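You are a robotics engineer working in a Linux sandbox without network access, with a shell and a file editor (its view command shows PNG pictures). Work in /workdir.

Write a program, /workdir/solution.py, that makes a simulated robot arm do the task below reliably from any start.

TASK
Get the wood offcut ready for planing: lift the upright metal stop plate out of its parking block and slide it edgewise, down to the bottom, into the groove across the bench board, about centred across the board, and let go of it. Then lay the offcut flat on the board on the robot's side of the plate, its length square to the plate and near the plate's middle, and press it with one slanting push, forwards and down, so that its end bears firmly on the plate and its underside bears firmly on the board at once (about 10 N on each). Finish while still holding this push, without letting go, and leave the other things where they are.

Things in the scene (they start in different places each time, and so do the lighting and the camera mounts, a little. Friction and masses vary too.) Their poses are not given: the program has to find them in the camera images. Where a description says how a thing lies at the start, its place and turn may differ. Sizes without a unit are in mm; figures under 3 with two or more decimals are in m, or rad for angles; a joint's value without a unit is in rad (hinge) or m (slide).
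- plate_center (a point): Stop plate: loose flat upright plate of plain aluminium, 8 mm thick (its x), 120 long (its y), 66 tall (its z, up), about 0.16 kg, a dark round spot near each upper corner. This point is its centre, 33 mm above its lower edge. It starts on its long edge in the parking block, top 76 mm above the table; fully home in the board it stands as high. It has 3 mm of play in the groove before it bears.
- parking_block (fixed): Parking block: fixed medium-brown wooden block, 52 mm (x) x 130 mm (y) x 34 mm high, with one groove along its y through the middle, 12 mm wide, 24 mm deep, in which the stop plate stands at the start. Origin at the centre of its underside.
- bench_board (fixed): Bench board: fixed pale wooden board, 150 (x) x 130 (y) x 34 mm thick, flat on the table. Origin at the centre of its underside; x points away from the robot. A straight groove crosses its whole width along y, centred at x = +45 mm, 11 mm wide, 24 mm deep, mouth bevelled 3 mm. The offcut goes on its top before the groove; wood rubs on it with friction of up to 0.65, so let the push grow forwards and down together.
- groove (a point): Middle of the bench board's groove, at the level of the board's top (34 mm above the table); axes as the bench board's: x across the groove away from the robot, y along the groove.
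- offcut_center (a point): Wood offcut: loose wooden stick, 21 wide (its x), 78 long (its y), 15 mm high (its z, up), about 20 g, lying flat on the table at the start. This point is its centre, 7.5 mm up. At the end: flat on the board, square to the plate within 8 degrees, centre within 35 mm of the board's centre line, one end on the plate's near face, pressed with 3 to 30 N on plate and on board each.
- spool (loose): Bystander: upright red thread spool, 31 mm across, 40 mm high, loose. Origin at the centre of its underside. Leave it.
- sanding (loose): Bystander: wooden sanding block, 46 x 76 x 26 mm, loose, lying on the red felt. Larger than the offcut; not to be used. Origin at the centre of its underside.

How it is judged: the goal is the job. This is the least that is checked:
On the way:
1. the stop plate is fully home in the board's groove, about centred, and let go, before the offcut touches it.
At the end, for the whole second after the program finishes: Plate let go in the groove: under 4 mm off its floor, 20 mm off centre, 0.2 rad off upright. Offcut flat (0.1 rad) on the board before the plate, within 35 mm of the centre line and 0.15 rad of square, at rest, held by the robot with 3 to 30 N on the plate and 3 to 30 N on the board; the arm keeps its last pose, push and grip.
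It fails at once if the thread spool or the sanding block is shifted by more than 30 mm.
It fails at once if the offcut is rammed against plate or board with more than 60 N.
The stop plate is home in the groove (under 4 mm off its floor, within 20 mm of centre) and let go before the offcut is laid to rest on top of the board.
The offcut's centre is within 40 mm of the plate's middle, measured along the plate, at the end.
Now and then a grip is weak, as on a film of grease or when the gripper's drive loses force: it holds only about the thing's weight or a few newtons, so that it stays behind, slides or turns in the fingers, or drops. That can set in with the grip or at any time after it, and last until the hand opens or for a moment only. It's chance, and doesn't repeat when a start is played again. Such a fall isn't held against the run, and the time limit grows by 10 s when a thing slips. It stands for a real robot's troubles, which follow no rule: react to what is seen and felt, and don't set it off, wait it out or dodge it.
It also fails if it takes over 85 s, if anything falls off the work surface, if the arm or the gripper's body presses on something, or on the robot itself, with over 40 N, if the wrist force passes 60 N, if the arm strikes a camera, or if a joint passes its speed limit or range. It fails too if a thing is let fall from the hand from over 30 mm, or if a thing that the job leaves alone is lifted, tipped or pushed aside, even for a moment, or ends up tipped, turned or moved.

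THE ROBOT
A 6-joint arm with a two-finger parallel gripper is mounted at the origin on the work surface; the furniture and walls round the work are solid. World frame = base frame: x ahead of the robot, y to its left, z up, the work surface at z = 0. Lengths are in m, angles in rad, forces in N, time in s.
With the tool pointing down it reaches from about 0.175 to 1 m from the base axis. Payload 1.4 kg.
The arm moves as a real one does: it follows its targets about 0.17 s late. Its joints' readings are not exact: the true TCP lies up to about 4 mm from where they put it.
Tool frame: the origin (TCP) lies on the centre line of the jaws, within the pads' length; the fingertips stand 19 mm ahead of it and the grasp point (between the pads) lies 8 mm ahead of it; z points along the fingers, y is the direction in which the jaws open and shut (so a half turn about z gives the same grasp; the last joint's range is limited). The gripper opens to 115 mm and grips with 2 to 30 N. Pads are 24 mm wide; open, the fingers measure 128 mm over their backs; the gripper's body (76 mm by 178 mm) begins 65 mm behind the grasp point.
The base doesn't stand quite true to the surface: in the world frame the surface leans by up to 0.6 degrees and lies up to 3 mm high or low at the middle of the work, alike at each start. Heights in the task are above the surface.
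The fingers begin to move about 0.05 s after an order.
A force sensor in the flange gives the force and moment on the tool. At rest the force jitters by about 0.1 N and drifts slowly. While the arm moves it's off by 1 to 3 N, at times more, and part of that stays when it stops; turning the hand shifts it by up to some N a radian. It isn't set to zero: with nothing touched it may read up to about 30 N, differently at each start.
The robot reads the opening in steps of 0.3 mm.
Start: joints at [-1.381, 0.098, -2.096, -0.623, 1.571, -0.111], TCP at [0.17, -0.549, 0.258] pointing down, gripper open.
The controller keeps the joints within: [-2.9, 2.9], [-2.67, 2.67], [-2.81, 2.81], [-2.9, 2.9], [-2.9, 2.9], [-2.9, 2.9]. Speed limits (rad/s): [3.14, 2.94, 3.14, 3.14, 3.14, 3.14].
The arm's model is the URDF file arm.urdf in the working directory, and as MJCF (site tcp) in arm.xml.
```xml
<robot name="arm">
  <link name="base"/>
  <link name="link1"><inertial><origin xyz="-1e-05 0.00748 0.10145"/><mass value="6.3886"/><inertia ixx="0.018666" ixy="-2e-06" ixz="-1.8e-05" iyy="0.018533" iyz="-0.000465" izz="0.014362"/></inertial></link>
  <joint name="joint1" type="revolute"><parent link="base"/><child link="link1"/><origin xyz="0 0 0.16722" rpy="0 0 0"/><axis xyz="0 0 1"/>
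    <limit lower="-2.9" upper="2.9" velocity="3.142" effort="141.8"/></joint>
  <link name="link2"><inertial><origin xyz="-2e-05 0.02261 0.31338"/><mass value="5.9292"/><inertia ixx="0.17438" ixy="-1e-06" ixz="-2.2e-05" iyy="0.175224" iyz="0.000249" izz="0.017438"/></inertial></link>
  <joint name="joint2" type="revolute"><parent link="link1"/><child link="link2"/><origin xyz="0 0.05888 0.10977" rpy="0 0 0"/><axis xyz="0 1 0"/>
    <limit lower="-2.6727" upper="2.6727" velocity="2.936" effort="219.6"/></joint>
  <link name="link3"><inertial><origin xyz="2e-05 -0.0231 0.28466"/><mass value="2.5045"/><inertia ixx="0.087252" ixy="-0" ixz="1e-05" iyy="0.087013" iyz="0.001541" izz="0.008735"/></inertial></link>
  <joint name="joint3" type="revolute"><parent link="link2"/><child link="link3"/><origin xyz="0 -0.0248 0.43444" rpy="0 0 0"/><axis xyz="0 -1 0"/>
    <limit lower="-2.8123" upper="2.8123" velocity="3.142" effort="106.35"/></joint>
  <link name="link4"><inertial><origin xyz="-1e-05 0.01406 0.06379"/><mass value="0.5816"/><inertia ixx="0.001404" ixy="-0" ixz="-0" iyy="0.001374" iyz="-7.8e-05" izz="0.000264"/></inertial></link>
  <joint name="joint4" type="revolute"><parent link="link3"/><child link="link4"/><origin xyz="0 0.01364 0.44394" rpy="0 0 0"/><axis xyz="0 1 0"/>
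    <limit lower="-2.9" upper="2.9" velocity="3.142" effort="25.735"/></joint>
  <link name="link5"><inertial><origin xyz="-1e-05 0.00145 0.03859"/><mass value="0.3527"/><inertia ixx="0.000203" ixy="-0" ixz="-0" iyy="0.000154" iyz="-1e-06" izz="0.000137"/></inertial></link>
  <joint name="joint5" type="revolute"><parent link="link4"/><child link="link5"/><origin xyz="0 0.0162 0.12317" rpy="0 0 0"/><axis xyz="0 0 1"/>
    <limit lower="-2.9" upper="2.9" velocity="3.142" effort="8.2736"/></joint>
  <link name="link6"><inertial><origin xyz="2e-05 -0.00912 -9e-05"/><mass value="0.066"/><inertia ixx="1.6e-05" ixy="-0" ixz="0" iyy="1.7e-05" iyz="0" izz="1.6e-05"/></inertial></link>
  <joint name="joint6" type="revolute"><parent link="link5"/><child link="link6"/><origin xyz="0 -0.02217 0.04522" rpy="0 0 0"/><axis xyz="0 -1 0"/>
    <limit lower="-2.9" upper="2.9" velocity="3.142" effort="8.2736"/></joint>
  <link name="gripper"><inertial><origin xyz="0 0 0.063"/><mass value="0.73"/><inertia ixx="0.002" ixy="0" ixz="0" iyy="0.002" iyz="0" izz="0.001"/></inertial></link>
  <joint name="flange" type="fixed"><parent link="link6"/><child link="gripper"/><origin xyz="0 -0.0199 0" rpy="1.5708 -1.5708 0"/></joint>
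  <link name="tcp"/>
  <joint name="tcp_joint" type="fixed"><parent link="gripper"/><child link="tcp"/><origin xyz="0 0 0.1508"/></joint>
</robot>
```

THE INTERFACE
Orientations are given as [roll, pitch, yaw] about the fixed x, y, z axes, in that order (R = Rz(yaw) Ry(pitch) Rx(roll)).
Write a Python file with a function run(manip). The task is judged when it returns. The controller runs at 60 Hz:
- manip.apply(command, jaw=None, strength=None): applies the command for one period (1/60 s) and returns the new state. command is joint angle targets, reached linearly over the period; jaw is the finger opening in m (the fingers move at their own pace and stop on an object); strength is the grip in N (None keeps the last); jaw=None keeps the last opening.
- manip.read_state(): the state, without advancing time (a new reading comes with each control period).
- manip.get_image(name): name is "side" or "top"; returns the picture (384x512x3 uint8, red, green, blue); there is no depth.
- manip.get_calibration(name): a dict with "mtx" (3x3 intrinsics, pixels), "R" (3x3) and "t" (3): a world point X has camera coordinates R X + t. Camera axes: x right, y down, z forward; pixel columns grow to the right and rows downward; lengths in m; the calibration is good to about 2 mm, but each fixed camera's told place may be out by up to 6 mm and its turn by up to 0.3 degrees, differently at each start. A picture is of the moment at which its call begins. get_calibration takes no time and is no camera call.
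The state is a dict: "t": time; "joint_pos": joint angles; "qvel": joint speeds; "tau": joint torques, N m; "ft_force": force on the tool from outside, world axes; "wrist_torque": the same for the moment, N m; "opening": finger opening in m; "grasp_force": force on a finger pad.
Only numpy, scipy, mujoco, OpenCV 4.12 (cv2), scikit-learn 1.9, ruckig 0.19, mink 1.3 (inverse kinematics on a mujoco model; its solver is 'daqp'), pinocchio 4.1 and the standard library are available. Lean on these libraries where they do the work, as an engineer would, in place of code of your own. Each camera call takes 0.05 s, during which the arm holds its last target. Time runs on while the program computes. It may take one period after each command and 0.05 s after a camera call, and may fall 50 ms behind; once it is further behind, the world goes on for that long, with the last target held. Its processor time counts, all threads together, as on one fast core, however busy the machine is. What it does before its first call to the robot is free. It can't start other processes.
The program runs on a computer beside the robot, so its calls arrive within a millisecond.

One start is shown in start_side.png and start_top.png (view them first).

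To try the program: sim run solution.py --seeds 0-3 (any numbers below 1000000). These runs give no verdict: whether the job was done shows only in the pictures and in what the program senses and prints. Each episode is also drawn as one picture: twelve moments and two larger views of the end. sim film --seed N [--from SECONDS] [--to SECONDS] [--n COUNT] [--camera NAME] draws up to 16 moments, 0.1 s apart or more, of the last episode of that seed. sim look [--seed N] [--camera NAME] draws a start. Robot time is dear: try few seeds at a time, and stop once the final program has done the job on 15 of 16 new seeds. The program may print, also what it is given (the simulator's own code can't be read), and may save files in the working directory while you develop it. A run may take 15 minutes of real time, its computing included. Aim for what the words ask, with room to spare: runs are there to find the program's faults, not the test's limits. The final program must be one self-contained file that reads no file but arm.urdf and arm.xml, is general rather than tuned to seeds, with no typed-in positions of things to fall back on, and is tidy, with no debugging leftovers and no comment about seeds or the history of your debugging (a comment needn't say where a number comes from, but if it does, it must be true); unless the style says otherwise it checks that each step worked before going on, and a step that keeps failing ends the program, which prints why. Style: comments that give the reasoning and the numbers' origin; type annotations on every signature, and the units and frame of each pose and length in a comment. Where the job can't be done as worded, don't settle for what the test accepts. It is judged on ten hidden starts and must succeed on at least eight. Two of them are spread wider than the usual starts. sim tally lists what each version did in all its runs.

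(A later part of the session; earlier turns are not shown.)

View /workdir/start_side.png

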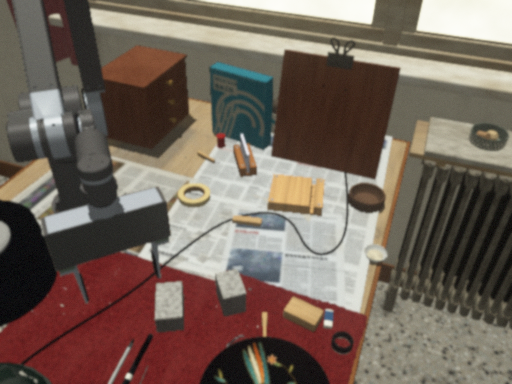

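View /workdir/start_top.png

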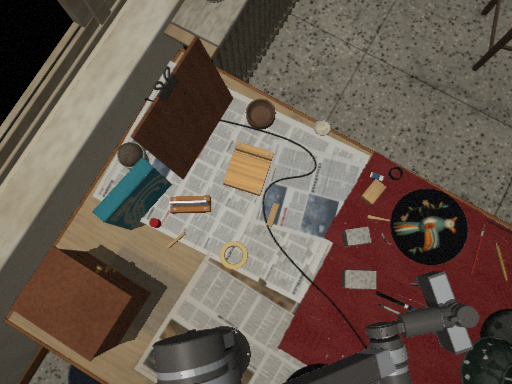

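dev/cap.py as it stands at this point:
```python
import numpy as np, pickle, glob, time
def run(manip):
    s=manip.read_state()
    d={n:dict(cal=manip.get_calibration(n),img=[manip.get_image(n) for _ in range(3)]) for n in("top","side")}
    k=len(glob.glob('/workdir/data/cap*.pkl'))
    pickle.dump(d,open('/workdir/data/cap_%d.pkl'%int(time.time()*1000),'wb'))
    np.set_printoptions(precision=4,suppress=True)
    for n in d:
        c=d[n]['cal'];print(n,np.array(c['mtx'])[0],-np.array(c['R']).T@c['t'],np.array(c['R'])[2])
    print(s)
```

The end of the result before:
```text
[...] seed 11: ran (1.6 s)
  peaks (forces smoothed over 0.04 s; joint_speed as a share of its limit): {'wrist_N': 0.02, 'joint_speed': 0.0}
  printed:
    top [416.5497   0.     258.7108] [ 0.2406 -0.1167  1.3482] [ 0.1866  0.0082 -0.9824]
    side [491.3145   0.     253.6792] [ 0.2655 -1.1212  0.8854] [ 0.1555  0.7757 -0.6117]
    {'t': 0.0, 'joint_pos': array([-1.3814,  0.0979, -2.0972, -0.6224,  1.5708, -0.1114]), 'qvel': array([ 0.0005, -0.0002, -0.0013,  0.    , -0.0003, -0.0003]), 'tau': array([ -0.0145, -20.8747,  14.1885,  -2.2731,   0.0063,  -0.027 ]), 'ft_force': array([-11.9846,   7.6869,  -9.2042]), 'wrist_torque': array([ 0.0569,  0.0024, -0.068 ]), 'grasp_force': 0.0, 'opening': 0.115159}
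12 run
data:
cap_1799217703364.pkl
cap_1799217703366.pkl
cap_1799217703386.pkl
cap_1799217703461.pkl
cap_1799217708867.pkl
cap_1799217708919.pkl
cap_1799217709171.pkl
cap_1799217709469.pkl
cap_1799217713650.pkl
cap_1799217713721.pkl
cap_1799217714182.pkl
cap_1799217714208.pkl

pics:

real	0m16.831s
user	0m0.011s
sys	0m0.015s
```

```bash
cd /workdir; cat > dev/ortho.py <<'E'
import numpy as np,cv2,pickle,glob
def ortho(img,c,z,x0,x1,y0,y1,res):
    xs=np.arange(x1,x0,-res);ys=np.arange(y1,y0,-res)
    X,Y=np.meshgrid(xs,ys,indexing='ij');P=np.stack([X,Y,X*0+z],-1)@np.array(c['R']).T+c['t']
    p=P@np.array(c['mtx']).T;p=(p[...,:2]/p[...,2:]).astype('f')
    return cv2.remap(img,p[...,0],p[...,1],cv2.INTER_CUBIC)
if __name__=="__main__":
    T=[]
    for f in sorted(glob.glob('data/cap*.pkl')):
        d=pickle.load(open(f,'rb'))
        o=ortho(np.mean(d['top']['img'],0).astype('u1'),d['top']['cal'],0.02,0.1,0.9,-0.45,0.5,0.002)
        for x in np.arange(.2,.9,.1): cv2.putText(o,'%.1f'%x,(0,int((.9-x)/.002)),0,.4,(0,255,0))
        for y in np.arange(-.4,.5,.1): cv2.putText(o,'%.1f'%y,(int((.5-y)/.002),10),0,.4,(0,255,0))
        T.append(o)
    print(d['top']['cal'],d['side']['cal'],np.std(np.array(d['top']['img'],float),0).mean())
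    cv2.imwrite('/tmp/o.png',np.vstack([np.hstack(T[i:i+4]) for i in (0,4,8)])[...,::-1])
E
python dev/ortho.py
```

View /tmp/o.png

```text
{'mtx': array([[416.54966552,   0.        , 258.71083634],
       [  0.        , 416.54966552, 199.59155324],
       [  0.        ,   0.        ,   1.        ]]), 'R': array([[-0.02857215, -0.99958908,  0.00230263],
       [-0.98315182,  0.02768609, -0.18068198],
       [ 0.18054399, -0.0074263 , -0.98353887]]), 't': array([-0.10517114,  0.48490659,  1.30234175])} {'mtx': array([[491.31448289,   0.        , 253.6792415 ],
       [  0.        , 491.31448289, 189.90349997],
       [  0.        ,   0.        ,   1.        ]]), 'R': array([[ 0.97554691, -0.21891617, -0.01959446],
       [-0.15584568, -0.62610492, -0.76400573],
       [ 0.15498502,  0.74837714, -0.64491186]]), 't': array([-0.50724131,  0.03536292,  1.36501747])} 1.5129766497629304
```

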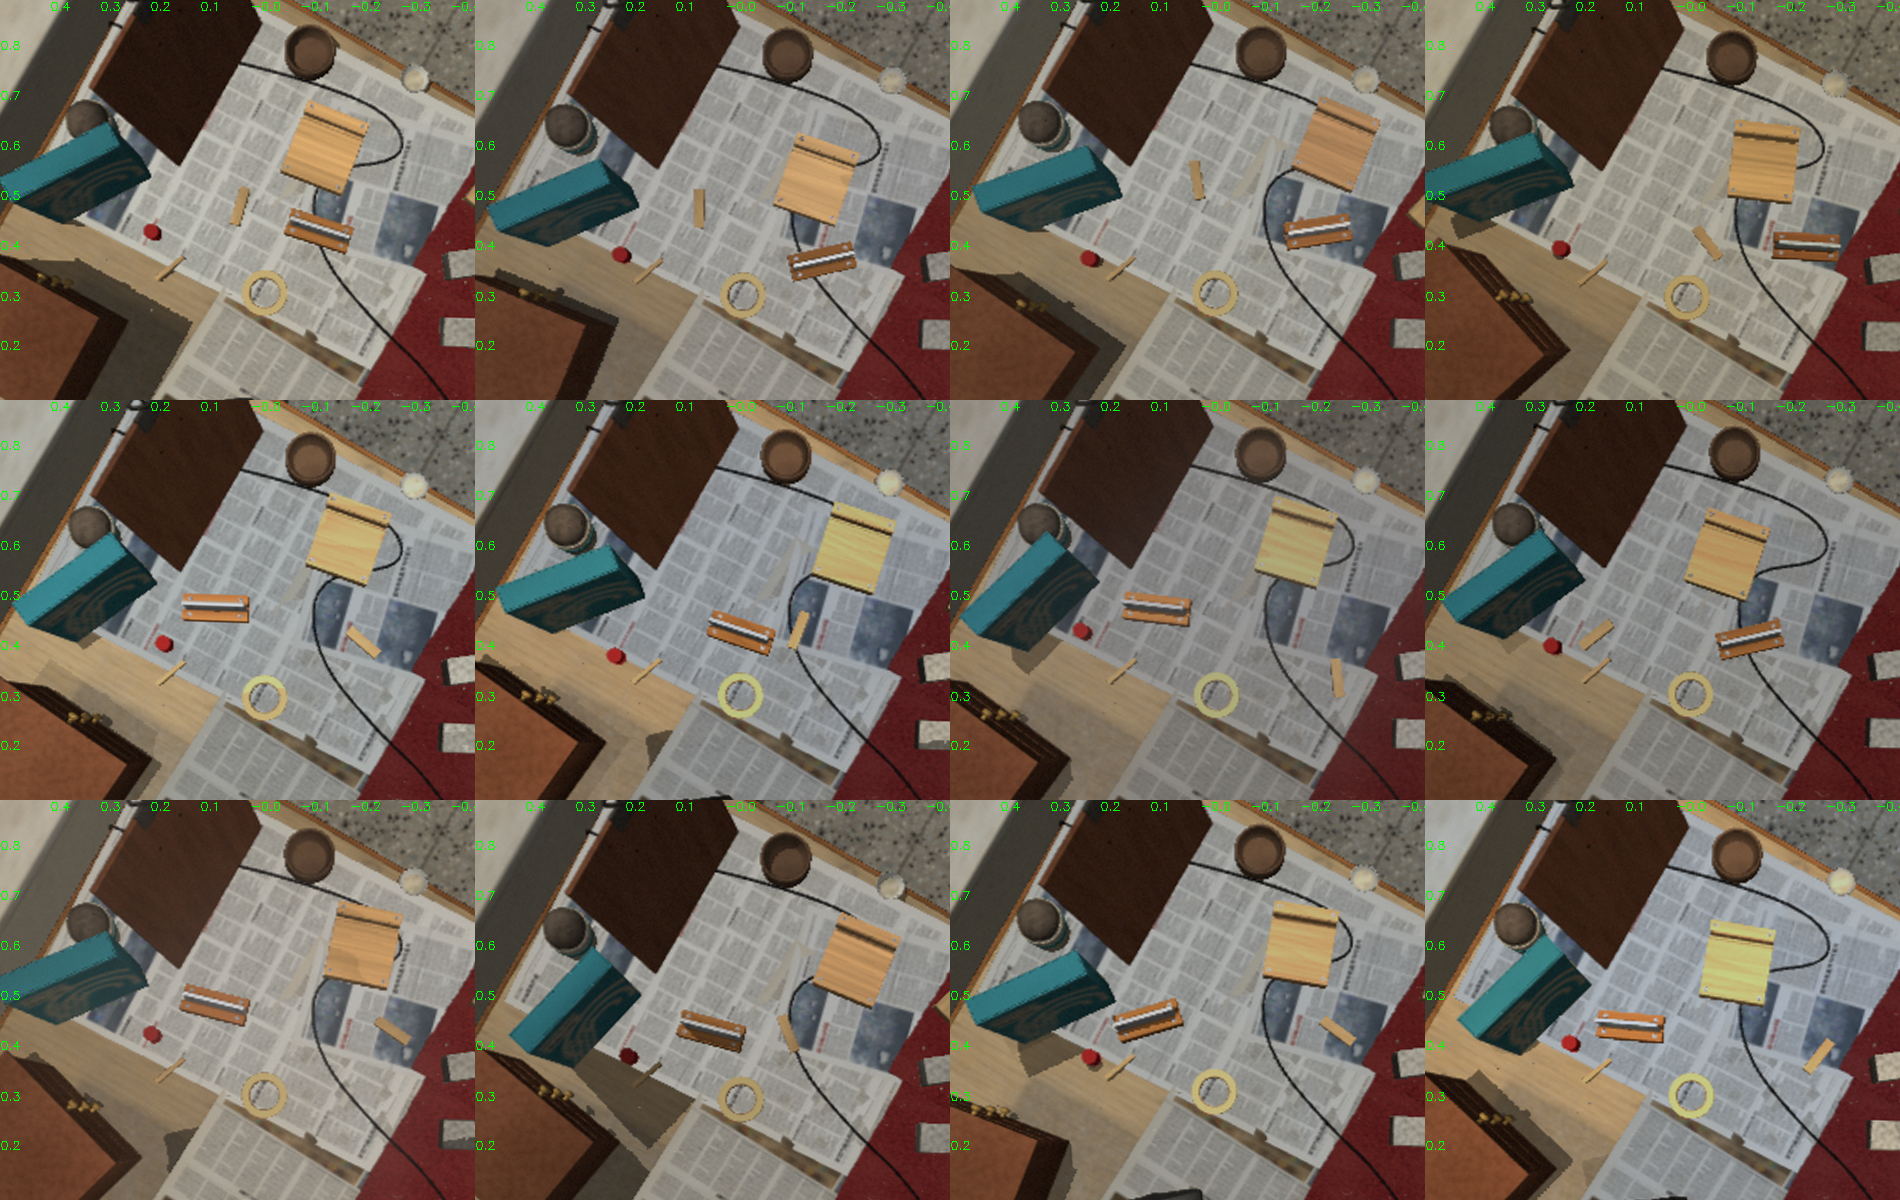

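```bash
cd /workdir; cat > dev/t1.py <<'E'
import numpy as np,cv2,pickle,glob,sys
sys.path.insert(0,'dev')
from ortho import ortho
T=[];S=[]
for f in sorted(glob.glob('data/cap*.pkl')):
    d=pickle.load(open(f,'rb'))
    o=ortho(np.mean(d['top']['img'],0).astype('f'),d['top']['cal'],0.02,0.2,0.8,-0.45,0.35,0.002)
    w=np.median(o[40:200,100:320].reshape(-1,3),0);print(w)
    o=o/w
    c=(o[...,0]-o[...,2])/(o[...,0]+.05); h=(o[...,1]-o[...,2])/(np.abs(o[...,0]-o[...,2])+.05)
    T.append(np.hstack([np.clip(c*300,0,255),np.clip(h*255,0,255)*(c>.2)]).astype('u1'))
    S.append(cv2.resize(d['side']['img'][0][110:290,170:400],None,fx=2,fy=2,interpolation=cv2.INTER_CUBIC))
cv2.imwrite('/tmp/o.png',np.vstack([np.hstack(T[i:i+2]) for i in (0,4,8,10)]))
cv2.imwrite('/tmp/s.png',np.vstack([np.hstack(S[i:i+4]) for i in (0,4,8)])[...,::-1])
import mujoco
from scipy.spatial.transform import Rotation as R
m=mujoco.MjModel.from_xml_path('arm.xml');D=mujoco.MjData(m);D.qpos[:]=[-1.381, 0.098, -2.096, -0.623, 1.571, -0.111];mujoco.mj_forward(m,D);print(D.site_xpos,D.site_xmat.reshape(3,3).round(3))
E
python dev/t1.py
```

View /tmp/o.png

View /tmp/s.png

```text
[167.13019 162.09497 152.56335]
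[153.73566 151.5462  145.19704]
[154.60004 151.30084 144.7969 ]
[154.15063 147.77069 134.76193]
[152.05725 154.28543 149.89798]
[143.75717 146.74667 147.146  ]
[132.93637 131.64833 127.63986]
[135.9775  136.08586 131.9751 ]
[162.67905 154.8884  147.27058]
[152.5687  148.83353 143.3165 ]
[148.72491 148.9027  142.99118]
[149.3305  154.73196 157.45888]
[[ 0.17060015 -0.54901626  0.25734025]] [[ 0.296 -0.955  0.   ]
 [-0.955 -0.296  0.   ]
 [-0.    -0.    -1.   ]]
```

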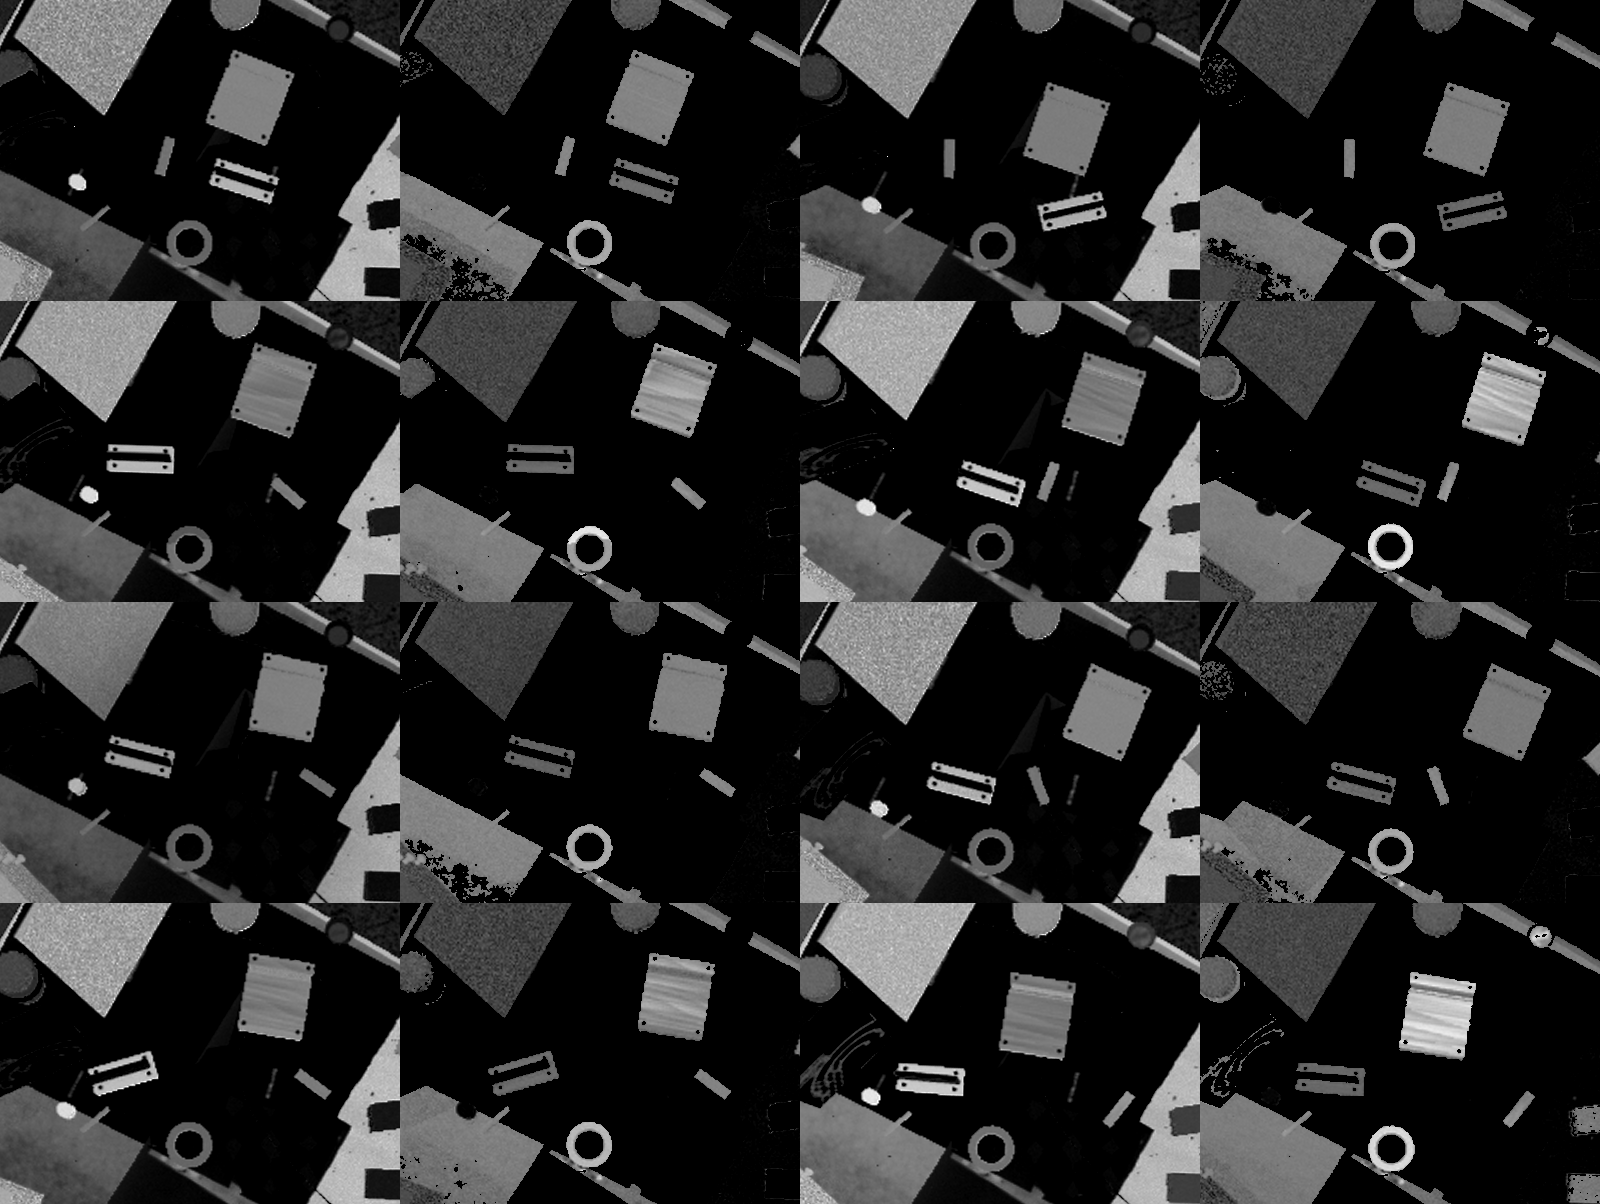

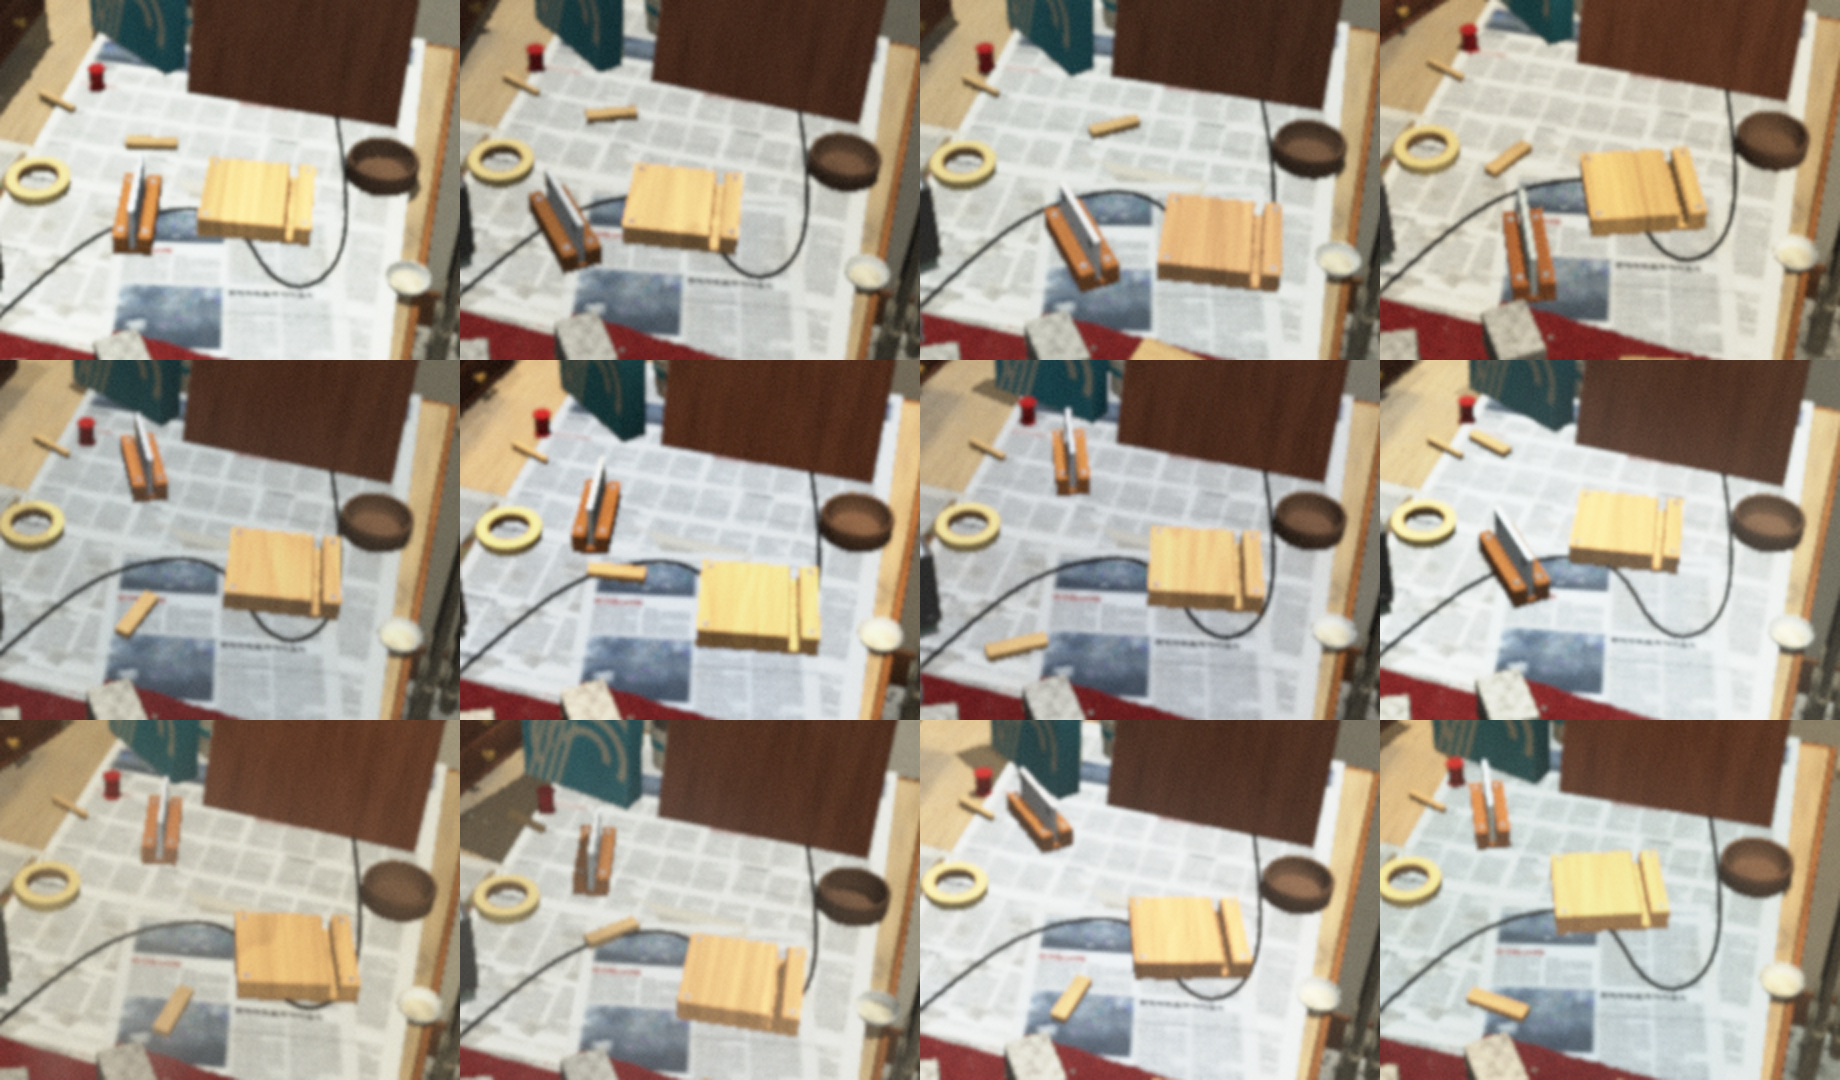

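```bash
cd /workdir; cat > dev/vis.py <<'E'
from __future__ import annotations
from dataclasses import dataclass
from typing import Any, Callable
import cv2
import numpy as np
from scipy.optimize import least_squares
from scipy.spatial.transform import Rotation
from scipy.special import ndtr
Array=np.ndarray
BOARD=np.array([.150,.130,.034]);BLOCK=np.array([.052,.130,.034]);PLATE=np.array([.008,.120,.066]);OFFCUT=np.array([.021,.078,.015])
GROOVE_X=.045;GROOVE_FLOOR=.010
DESK=(0.20,0.80,-0.45,0.35)
def rot_z(a):
    c,s=np.cos(a),np.sin(a);return np.array([[c,-s,0],[s,c,0],[0,0,1.]])
@dataclass
class Box:
    centre:Array; rot:Array; size:Array; material:str
    def corners(self):
        s=np.array([[i,j,k] for i in(-.5,.5) for j in(-.5,.5) for k in(-.5,.5)])
        return self.centre+(s*self.size)@self.rot.T
class View:
    def __init__(s,img,cal,blur):
        s.K,s.R,s.t=(np.asarray(cal[k],float) for k in("mtx","R","t"));s.eye=-s.R.T@s.t;s.blur=blur
        s.rgb=img.astype(np.float32)
        d=s.rectify(0,.01).reshape(-1,3)
        grey=d[(np.ptp(d,axis=1)<.2*d.max(1))&(d.max(1)>60)]
        s.rgb/=np.median(grey,0)
    def project(s,P):
        p=(P@s.R.T+s.t)@s.K.T;return p[...,:2]/p[...,2:]
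    def rectify(s,z,step):
        x,y=np.meshgrid(np.arange(DESK[0],DESK[1],step),np.arange(DESK[2],DESK[3],step),indexing='ij')
        p=s.project(np.stack([x,y,np.full_like(x,z)],-1)).astype(np.float32)
        return cv2.remap(s.rgb,p[...,0],p[...,1],cv2.INTER_LINEAR)
def woodness(rgb):
    r,g,b=np.moveaxis(rgb,-1,0)
    sat=(r-b)/(r+.05);hue=(g-b)/(np.abs(r-b)+.05)
    return (np.clip((sat-.1)/.25,0,1)*np.clip((hue-.15)/.15,0,1)*np.clip((r-.2)/.15,0,1)).astype(np.float32)
def search(view,size,slot=0,step=.003):
    w=woodness(view.rectify(size[2],step))
    n=int(np.hypot(*size[:2])/2/step)+6
    u,v=np.meshgrid(*[np.arange(-n,n+1)*step]*2,indexing='ij')
    best=(-9,None)
    for yaw in np.radians(np.arange(-90,90,5)):
        a=np.abs(u*np.cos(yaw)+v*np.sin(yaw));b=np.abs(-u*np.sin(yaw)+v*np.cos(yaw))
        d=np.maximum(a-size[0]/2,b-size[1]/2)
        inside=np.clip(-d/step,0,1)*(a>=slot);ring=((d>step)&(d<4*step))*1.
        k=inside/inside.sum()-ring/ring.sum()
        sc=cv2.filter2D(w,-1,k.astype(np.float32))
        i,j=np.unravel_index(sc.argmax(),sc.shape)
        if sc[i,j]>best[0]:best=(sc[i,j],np.array([DESK[0]+i*step,DESK[2]+j*step,yaw]))
    return best
def grooved(pose,size,gx,gw,eye,inside=None):
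    R=rot_z(pose[2]);o=np.array([pose[0],pose[1],0])
    def slab(x0,x1,h):return Box(o+R@[(x0+x1)/2,0,h/2],R,np.array([x1-x0,size[1],h]),'wood')
    rails=[slab(-size[0]/2,gx-gw/2,size[2]),slab(gx+gw/2,size[0]/2,size[2])]
    if (eye-o)@R[:,0]<gx:rails.reverse()
    fl=slab(gx-gw/2,gx+gw/2,GROOVE_FLOOR);fl.material='floor'
    return [fl,rails[0]]+([inside] if inside else [])+[rails[1]]
def render(view,boxes,px):
    layers={'bg':np.ones(len(px))}
    for b in boxes:
        faces={}
        for ax in range(3):
            side=np.sign((view.eye-b.centre)@b.rot[:,ax])
            c=b.centre+side*b.rot[:,ax]*b.size[ax]/2
            key=(b.material,ax)
            if (view.eye-c)@b.rot[:,ax]*side<=0: faces[key]=np.zeros(len(px));continue
            e1,e2=(b.rot[:,k]*b.size[k]/2 for k in((ax+1)%3,(ax+2)%3))
            q=view.project(np.array([c-e1-e2,c+e1-e2,c+e1+e2,c-e1+e2]))
            e=np.roll(q,-1,0)-q;n=np.c_[-e[:,1],e[:,0]]/np.linalg.norm(e,axis=1)[:,None]
            n*=np.sign(n[0]@(q[2]-q[0]))
            s=ndtr((px@n.T-(n*q).sum(1))/view.blur)
            faces[key]=np.maximum(s[:,0]+s[:,2]-1,0)*np.maximum(s[:,1]+s[:,3]-1,0)
        clear=np.clip(1-sum(faces.values()),0,1)
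        for k in layers:layers[k]=layers[k]*clear
        for k,f in faces.items():layers[k]=layers.get(k,0)+f
    return np.stack([layers[k] for k in sorted(layers,key=str)],1)
MIX=np.array([[1,0,-1],[-.5,1,-.5],[.12,.12,.12]]).T
def window(view,boxes,margin=4):
    hull=cv2.convexHull(np.round(view.project(np.vstack([b.corners() for b in boxes]))).astype(np.int32))
    m=np.zeros(view.rgb.shape[:2],np.uint8);cv2.fillConvexPoly(m,hull,1)
    r,c=np.nonzero(cv2.dilate(m,np.ones((2*margin+1,)*2)))
    return np.c_[c,r].astype(float),view.rgb[r,c]@MIX
def fit(view,model,p0,scale):
    px,obs=window(view,model(p0,view.eye))
    def res(d):
        A=render(view,model(p0+d*scale,view.eye),px)
        col=np.linalg.solve(A.T@A+.01*np.eye(A.shape[1]),A.T@obs)
        return (A@col-obs).ravel()
    def jac(d):
        r=res(d);return np.stack([(res(d+.05*e)-r)/.05 for e in np.eye(len(d))],1)
    s=least_squares(res,np.zeros(len(p0)),jac,loss='soft_l1',f_scale=.08,x_scale=3,max_nfev=12,ftol=1e-4)
    return p0+s.x*scale,1-np.sum(s.fun**2)/np.sum((obs-obs.mean(0))**2)
board_m=lambda p,e:grooved(p,BOARD,GROOVE_X,.012,e)
block_m=lambda p,e:grooved(p,BLOCK,0,.012,e,Box(np.array([p[0],p[1],.043]),rot_z(p[2]),PLATE,'metal'))
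off_m=lambda p,e:[Box(np.array([p[0],p[1],.0075]),rot_z(p[2]),OFFCUT,'off')]
if __name__=="__main__":
    import pickle,glob,time
    np.set_printoptions(precision=1,suppress=True,linewidth=200)
    U=np.array([1e3,1e3,57.3]);T=[]
    for f in sorted(glob.glob('data/cap*.pkl')):
        d=pickle.load(open(f,'rb'));t0=time.process_time()
        V=[View(np.mean(d[n]['img'],0),d[n]['cal'],b) for n,b in(('top',.6),('side',1.1))]
        row=[]
        for size,slot,m in((BOARD,0,board_m),(BLOCK,.01,block_m),(OFFCUT,0,off_m)):
            sc,p=search(V[0],size,slot)
            a,ra=fit(V[0],m,p,np.array([.001,.001,.01]))
            b,rb=fit(V[1],m,a,np.array([.001,.001,.01]));b,rb=fit(V[1],m,b,np.array([.001,.001,.01]))
            print('%.2f'%sc,a*U,(b-a)*U,'%.2f %.2f'%(ra,rb),end=' | ')
            for v,q in zip(V,(a,b)):
                c=v.project(np.array([q[0],q[1],.03])).astype(int)-38
                im=cv2.resize(np.clip(v.rgb[c[1]:c[1]+76,c[0]:c[0]+76]*140,0,255).astype('u1'),None,fx=4,fy=4,interpolation=cv2.INTER_CUBIC)
                for bx in m(q,v.eye):
                    P=((v.project(bx.corners())-c+.5)*4-.5)[[1,3,7,5]]
                    cv2.polylines(im,[(P*16).astype(np.int32)],True,(0,0,255),1,cv2.LINE_AA,4)
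                row.append(im)
        T.append(np.hstack(row));print('%.1f'%(time.process_time()-t0))
    cv2.imwrite('/tmp/o.png',np.vstack(T[::3])[...,::-1])
E
OMP_NUM_THREADS=1 python dev/vis.py
```

View /tmp/o.png

```text
0.96 [ 604.1 -149.4  -21.5] [-2.   9.9  0.1] 0.93 0.92 | 0.90 [ 438.1 -137.2  -17.9] [-1.   6.9  0.3] 0.86 0.87 | 0.98 [489.4  21.8  73.7] [-1.8  6.9 -1.6] 0.95 0.94 | 0.6
0.98 [ 541.7 -181.5  -19.1] [0.9 0.2 0.1] 0.92 0.94 | 0.93 [ 377.2 -192.6   12.8] [ 2.3 -0.3 -0.2] 0.86 0.85 | 0.97 [484.7  53.1 -90.8] [ 2.9 -3.  -0.8] 0.97 0.96 | 0.6
0.96 [ 611.8 -270.9  -22.8] [-7.6  0.5  0.4] 0.94 0.95 | 0.95 [ 436.9 -234.     8.9] [-7.   1.7  0. ] 0.87 0.86 | 0.96 [542.3   7.2 -81.4] [-8.9  0.1 -0.4] 0.96 0.96 | 0.6
0.97 [ 576.1 -176.2   -6.8] [  6.  -12.2  -0.1] 0.93 0.95 | 0.93 [ 406.7 -260.    -3.6] [  6.2 -12.2  -0.3] 0.69 0.83 | 0.96 [415.2 -64.  -52.5] [  6.5 -14.4   1. ] 0.96 0.95 | 0.6
0.97 [ 620.7 -195.5  -19.4] [ 3.6 -3.9  0. ] 0.92 0.95 | 0.89 [483.4  68.4  -2. ] [ 1.7 -0.7  0.5] 0.92 0.90 | 0.99 [ 417.5 -225.6  -40.8] [ 3.  -6.   0.9] 0.88 0.89 | 0.5
0.96 [ 603.7 -256.3  -18.1] [1.  4.4 0.2] 0.93 0.94 | 0.97 [434.1 -32.9 -18.5] [-0.6  7.3  0.7] 0.92 0.91 | 0.99 [ 441.2 -145.9   69.1] [-0.9  4.8  1.9] 0.90 0.85 | 0.6
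0.90 [ 615.1 -190.9  -16.4] [ 4.4  8.2 -0.1] 0.91 0.93 | 0.91 [481.6  86.3  -6.5] [ 5.9 12.  -0.8] 0.89 0.85 | 0.97 [ 345.4 -274.6  -83.8] [3.1 6.7 0. ] 0.93 0.91 | 0.6
0.97 [ 590.3 -103.7  -19. ] [-6.1  3.6 -0. ] 0.94 0.91 | 0.94 [ 420.2 -149.    13. ] [-6.1  2.1  0.1] 0.88 0.89 | 0.99 [432.5 159.8  38.5] [-6.2  2.7 -1.7] 0.95 0.87 | 0.6
0.95 [ 609.5 -225.   -12. ] [-0.5  8.8  0.2] 0.92 0.94 | 0.91 [490.1  70.  -14.3] [-0.9 14.6  0.5] 0.91 0.87 | 0.98 [ 440.4 -284.8  -34.3] [-0.3  5.7  0.6] 0.89 0.91 | 0.6
0.96 [ 578.6 -261.6  -22.5] [11.   7.4  0.6] 0.94 0.93 | 0.95 [437.8  26.8 -15. ] [ 9.9 12.4 -0.2] 0.85 0.84 | 0.98 [ 434.7 -125.5  -69.2] [ 9.9  5.  -0.2] 0.80 0.80 | 0.7
0.97 [ 611.7 -200.3   -9.8] [-13.4   2.1   0.4] 0.92 0.91 | 0.81 [459.1 103.   16.6] [-4.6 27.6  1.9] 0.86 0.64 | 0.98 [ 439.8 -275.   -36.6] [-12.5  -1.5   0.8] 0.92 0.89 | 0.7
0.96 [ 573.9 -124.1   -9.6] [ 1.  -4.4 -0. ] 0.92 0.93 | 0.93 [446.8  88.7  -5.2] [ 1.1 -6.  -0.2] 0.90 0.87 | 0.99 [ 389.3 -287.6   51.9] [ 1.8 -7.3 -0.3] 0.92 0.89 | 0.6
```

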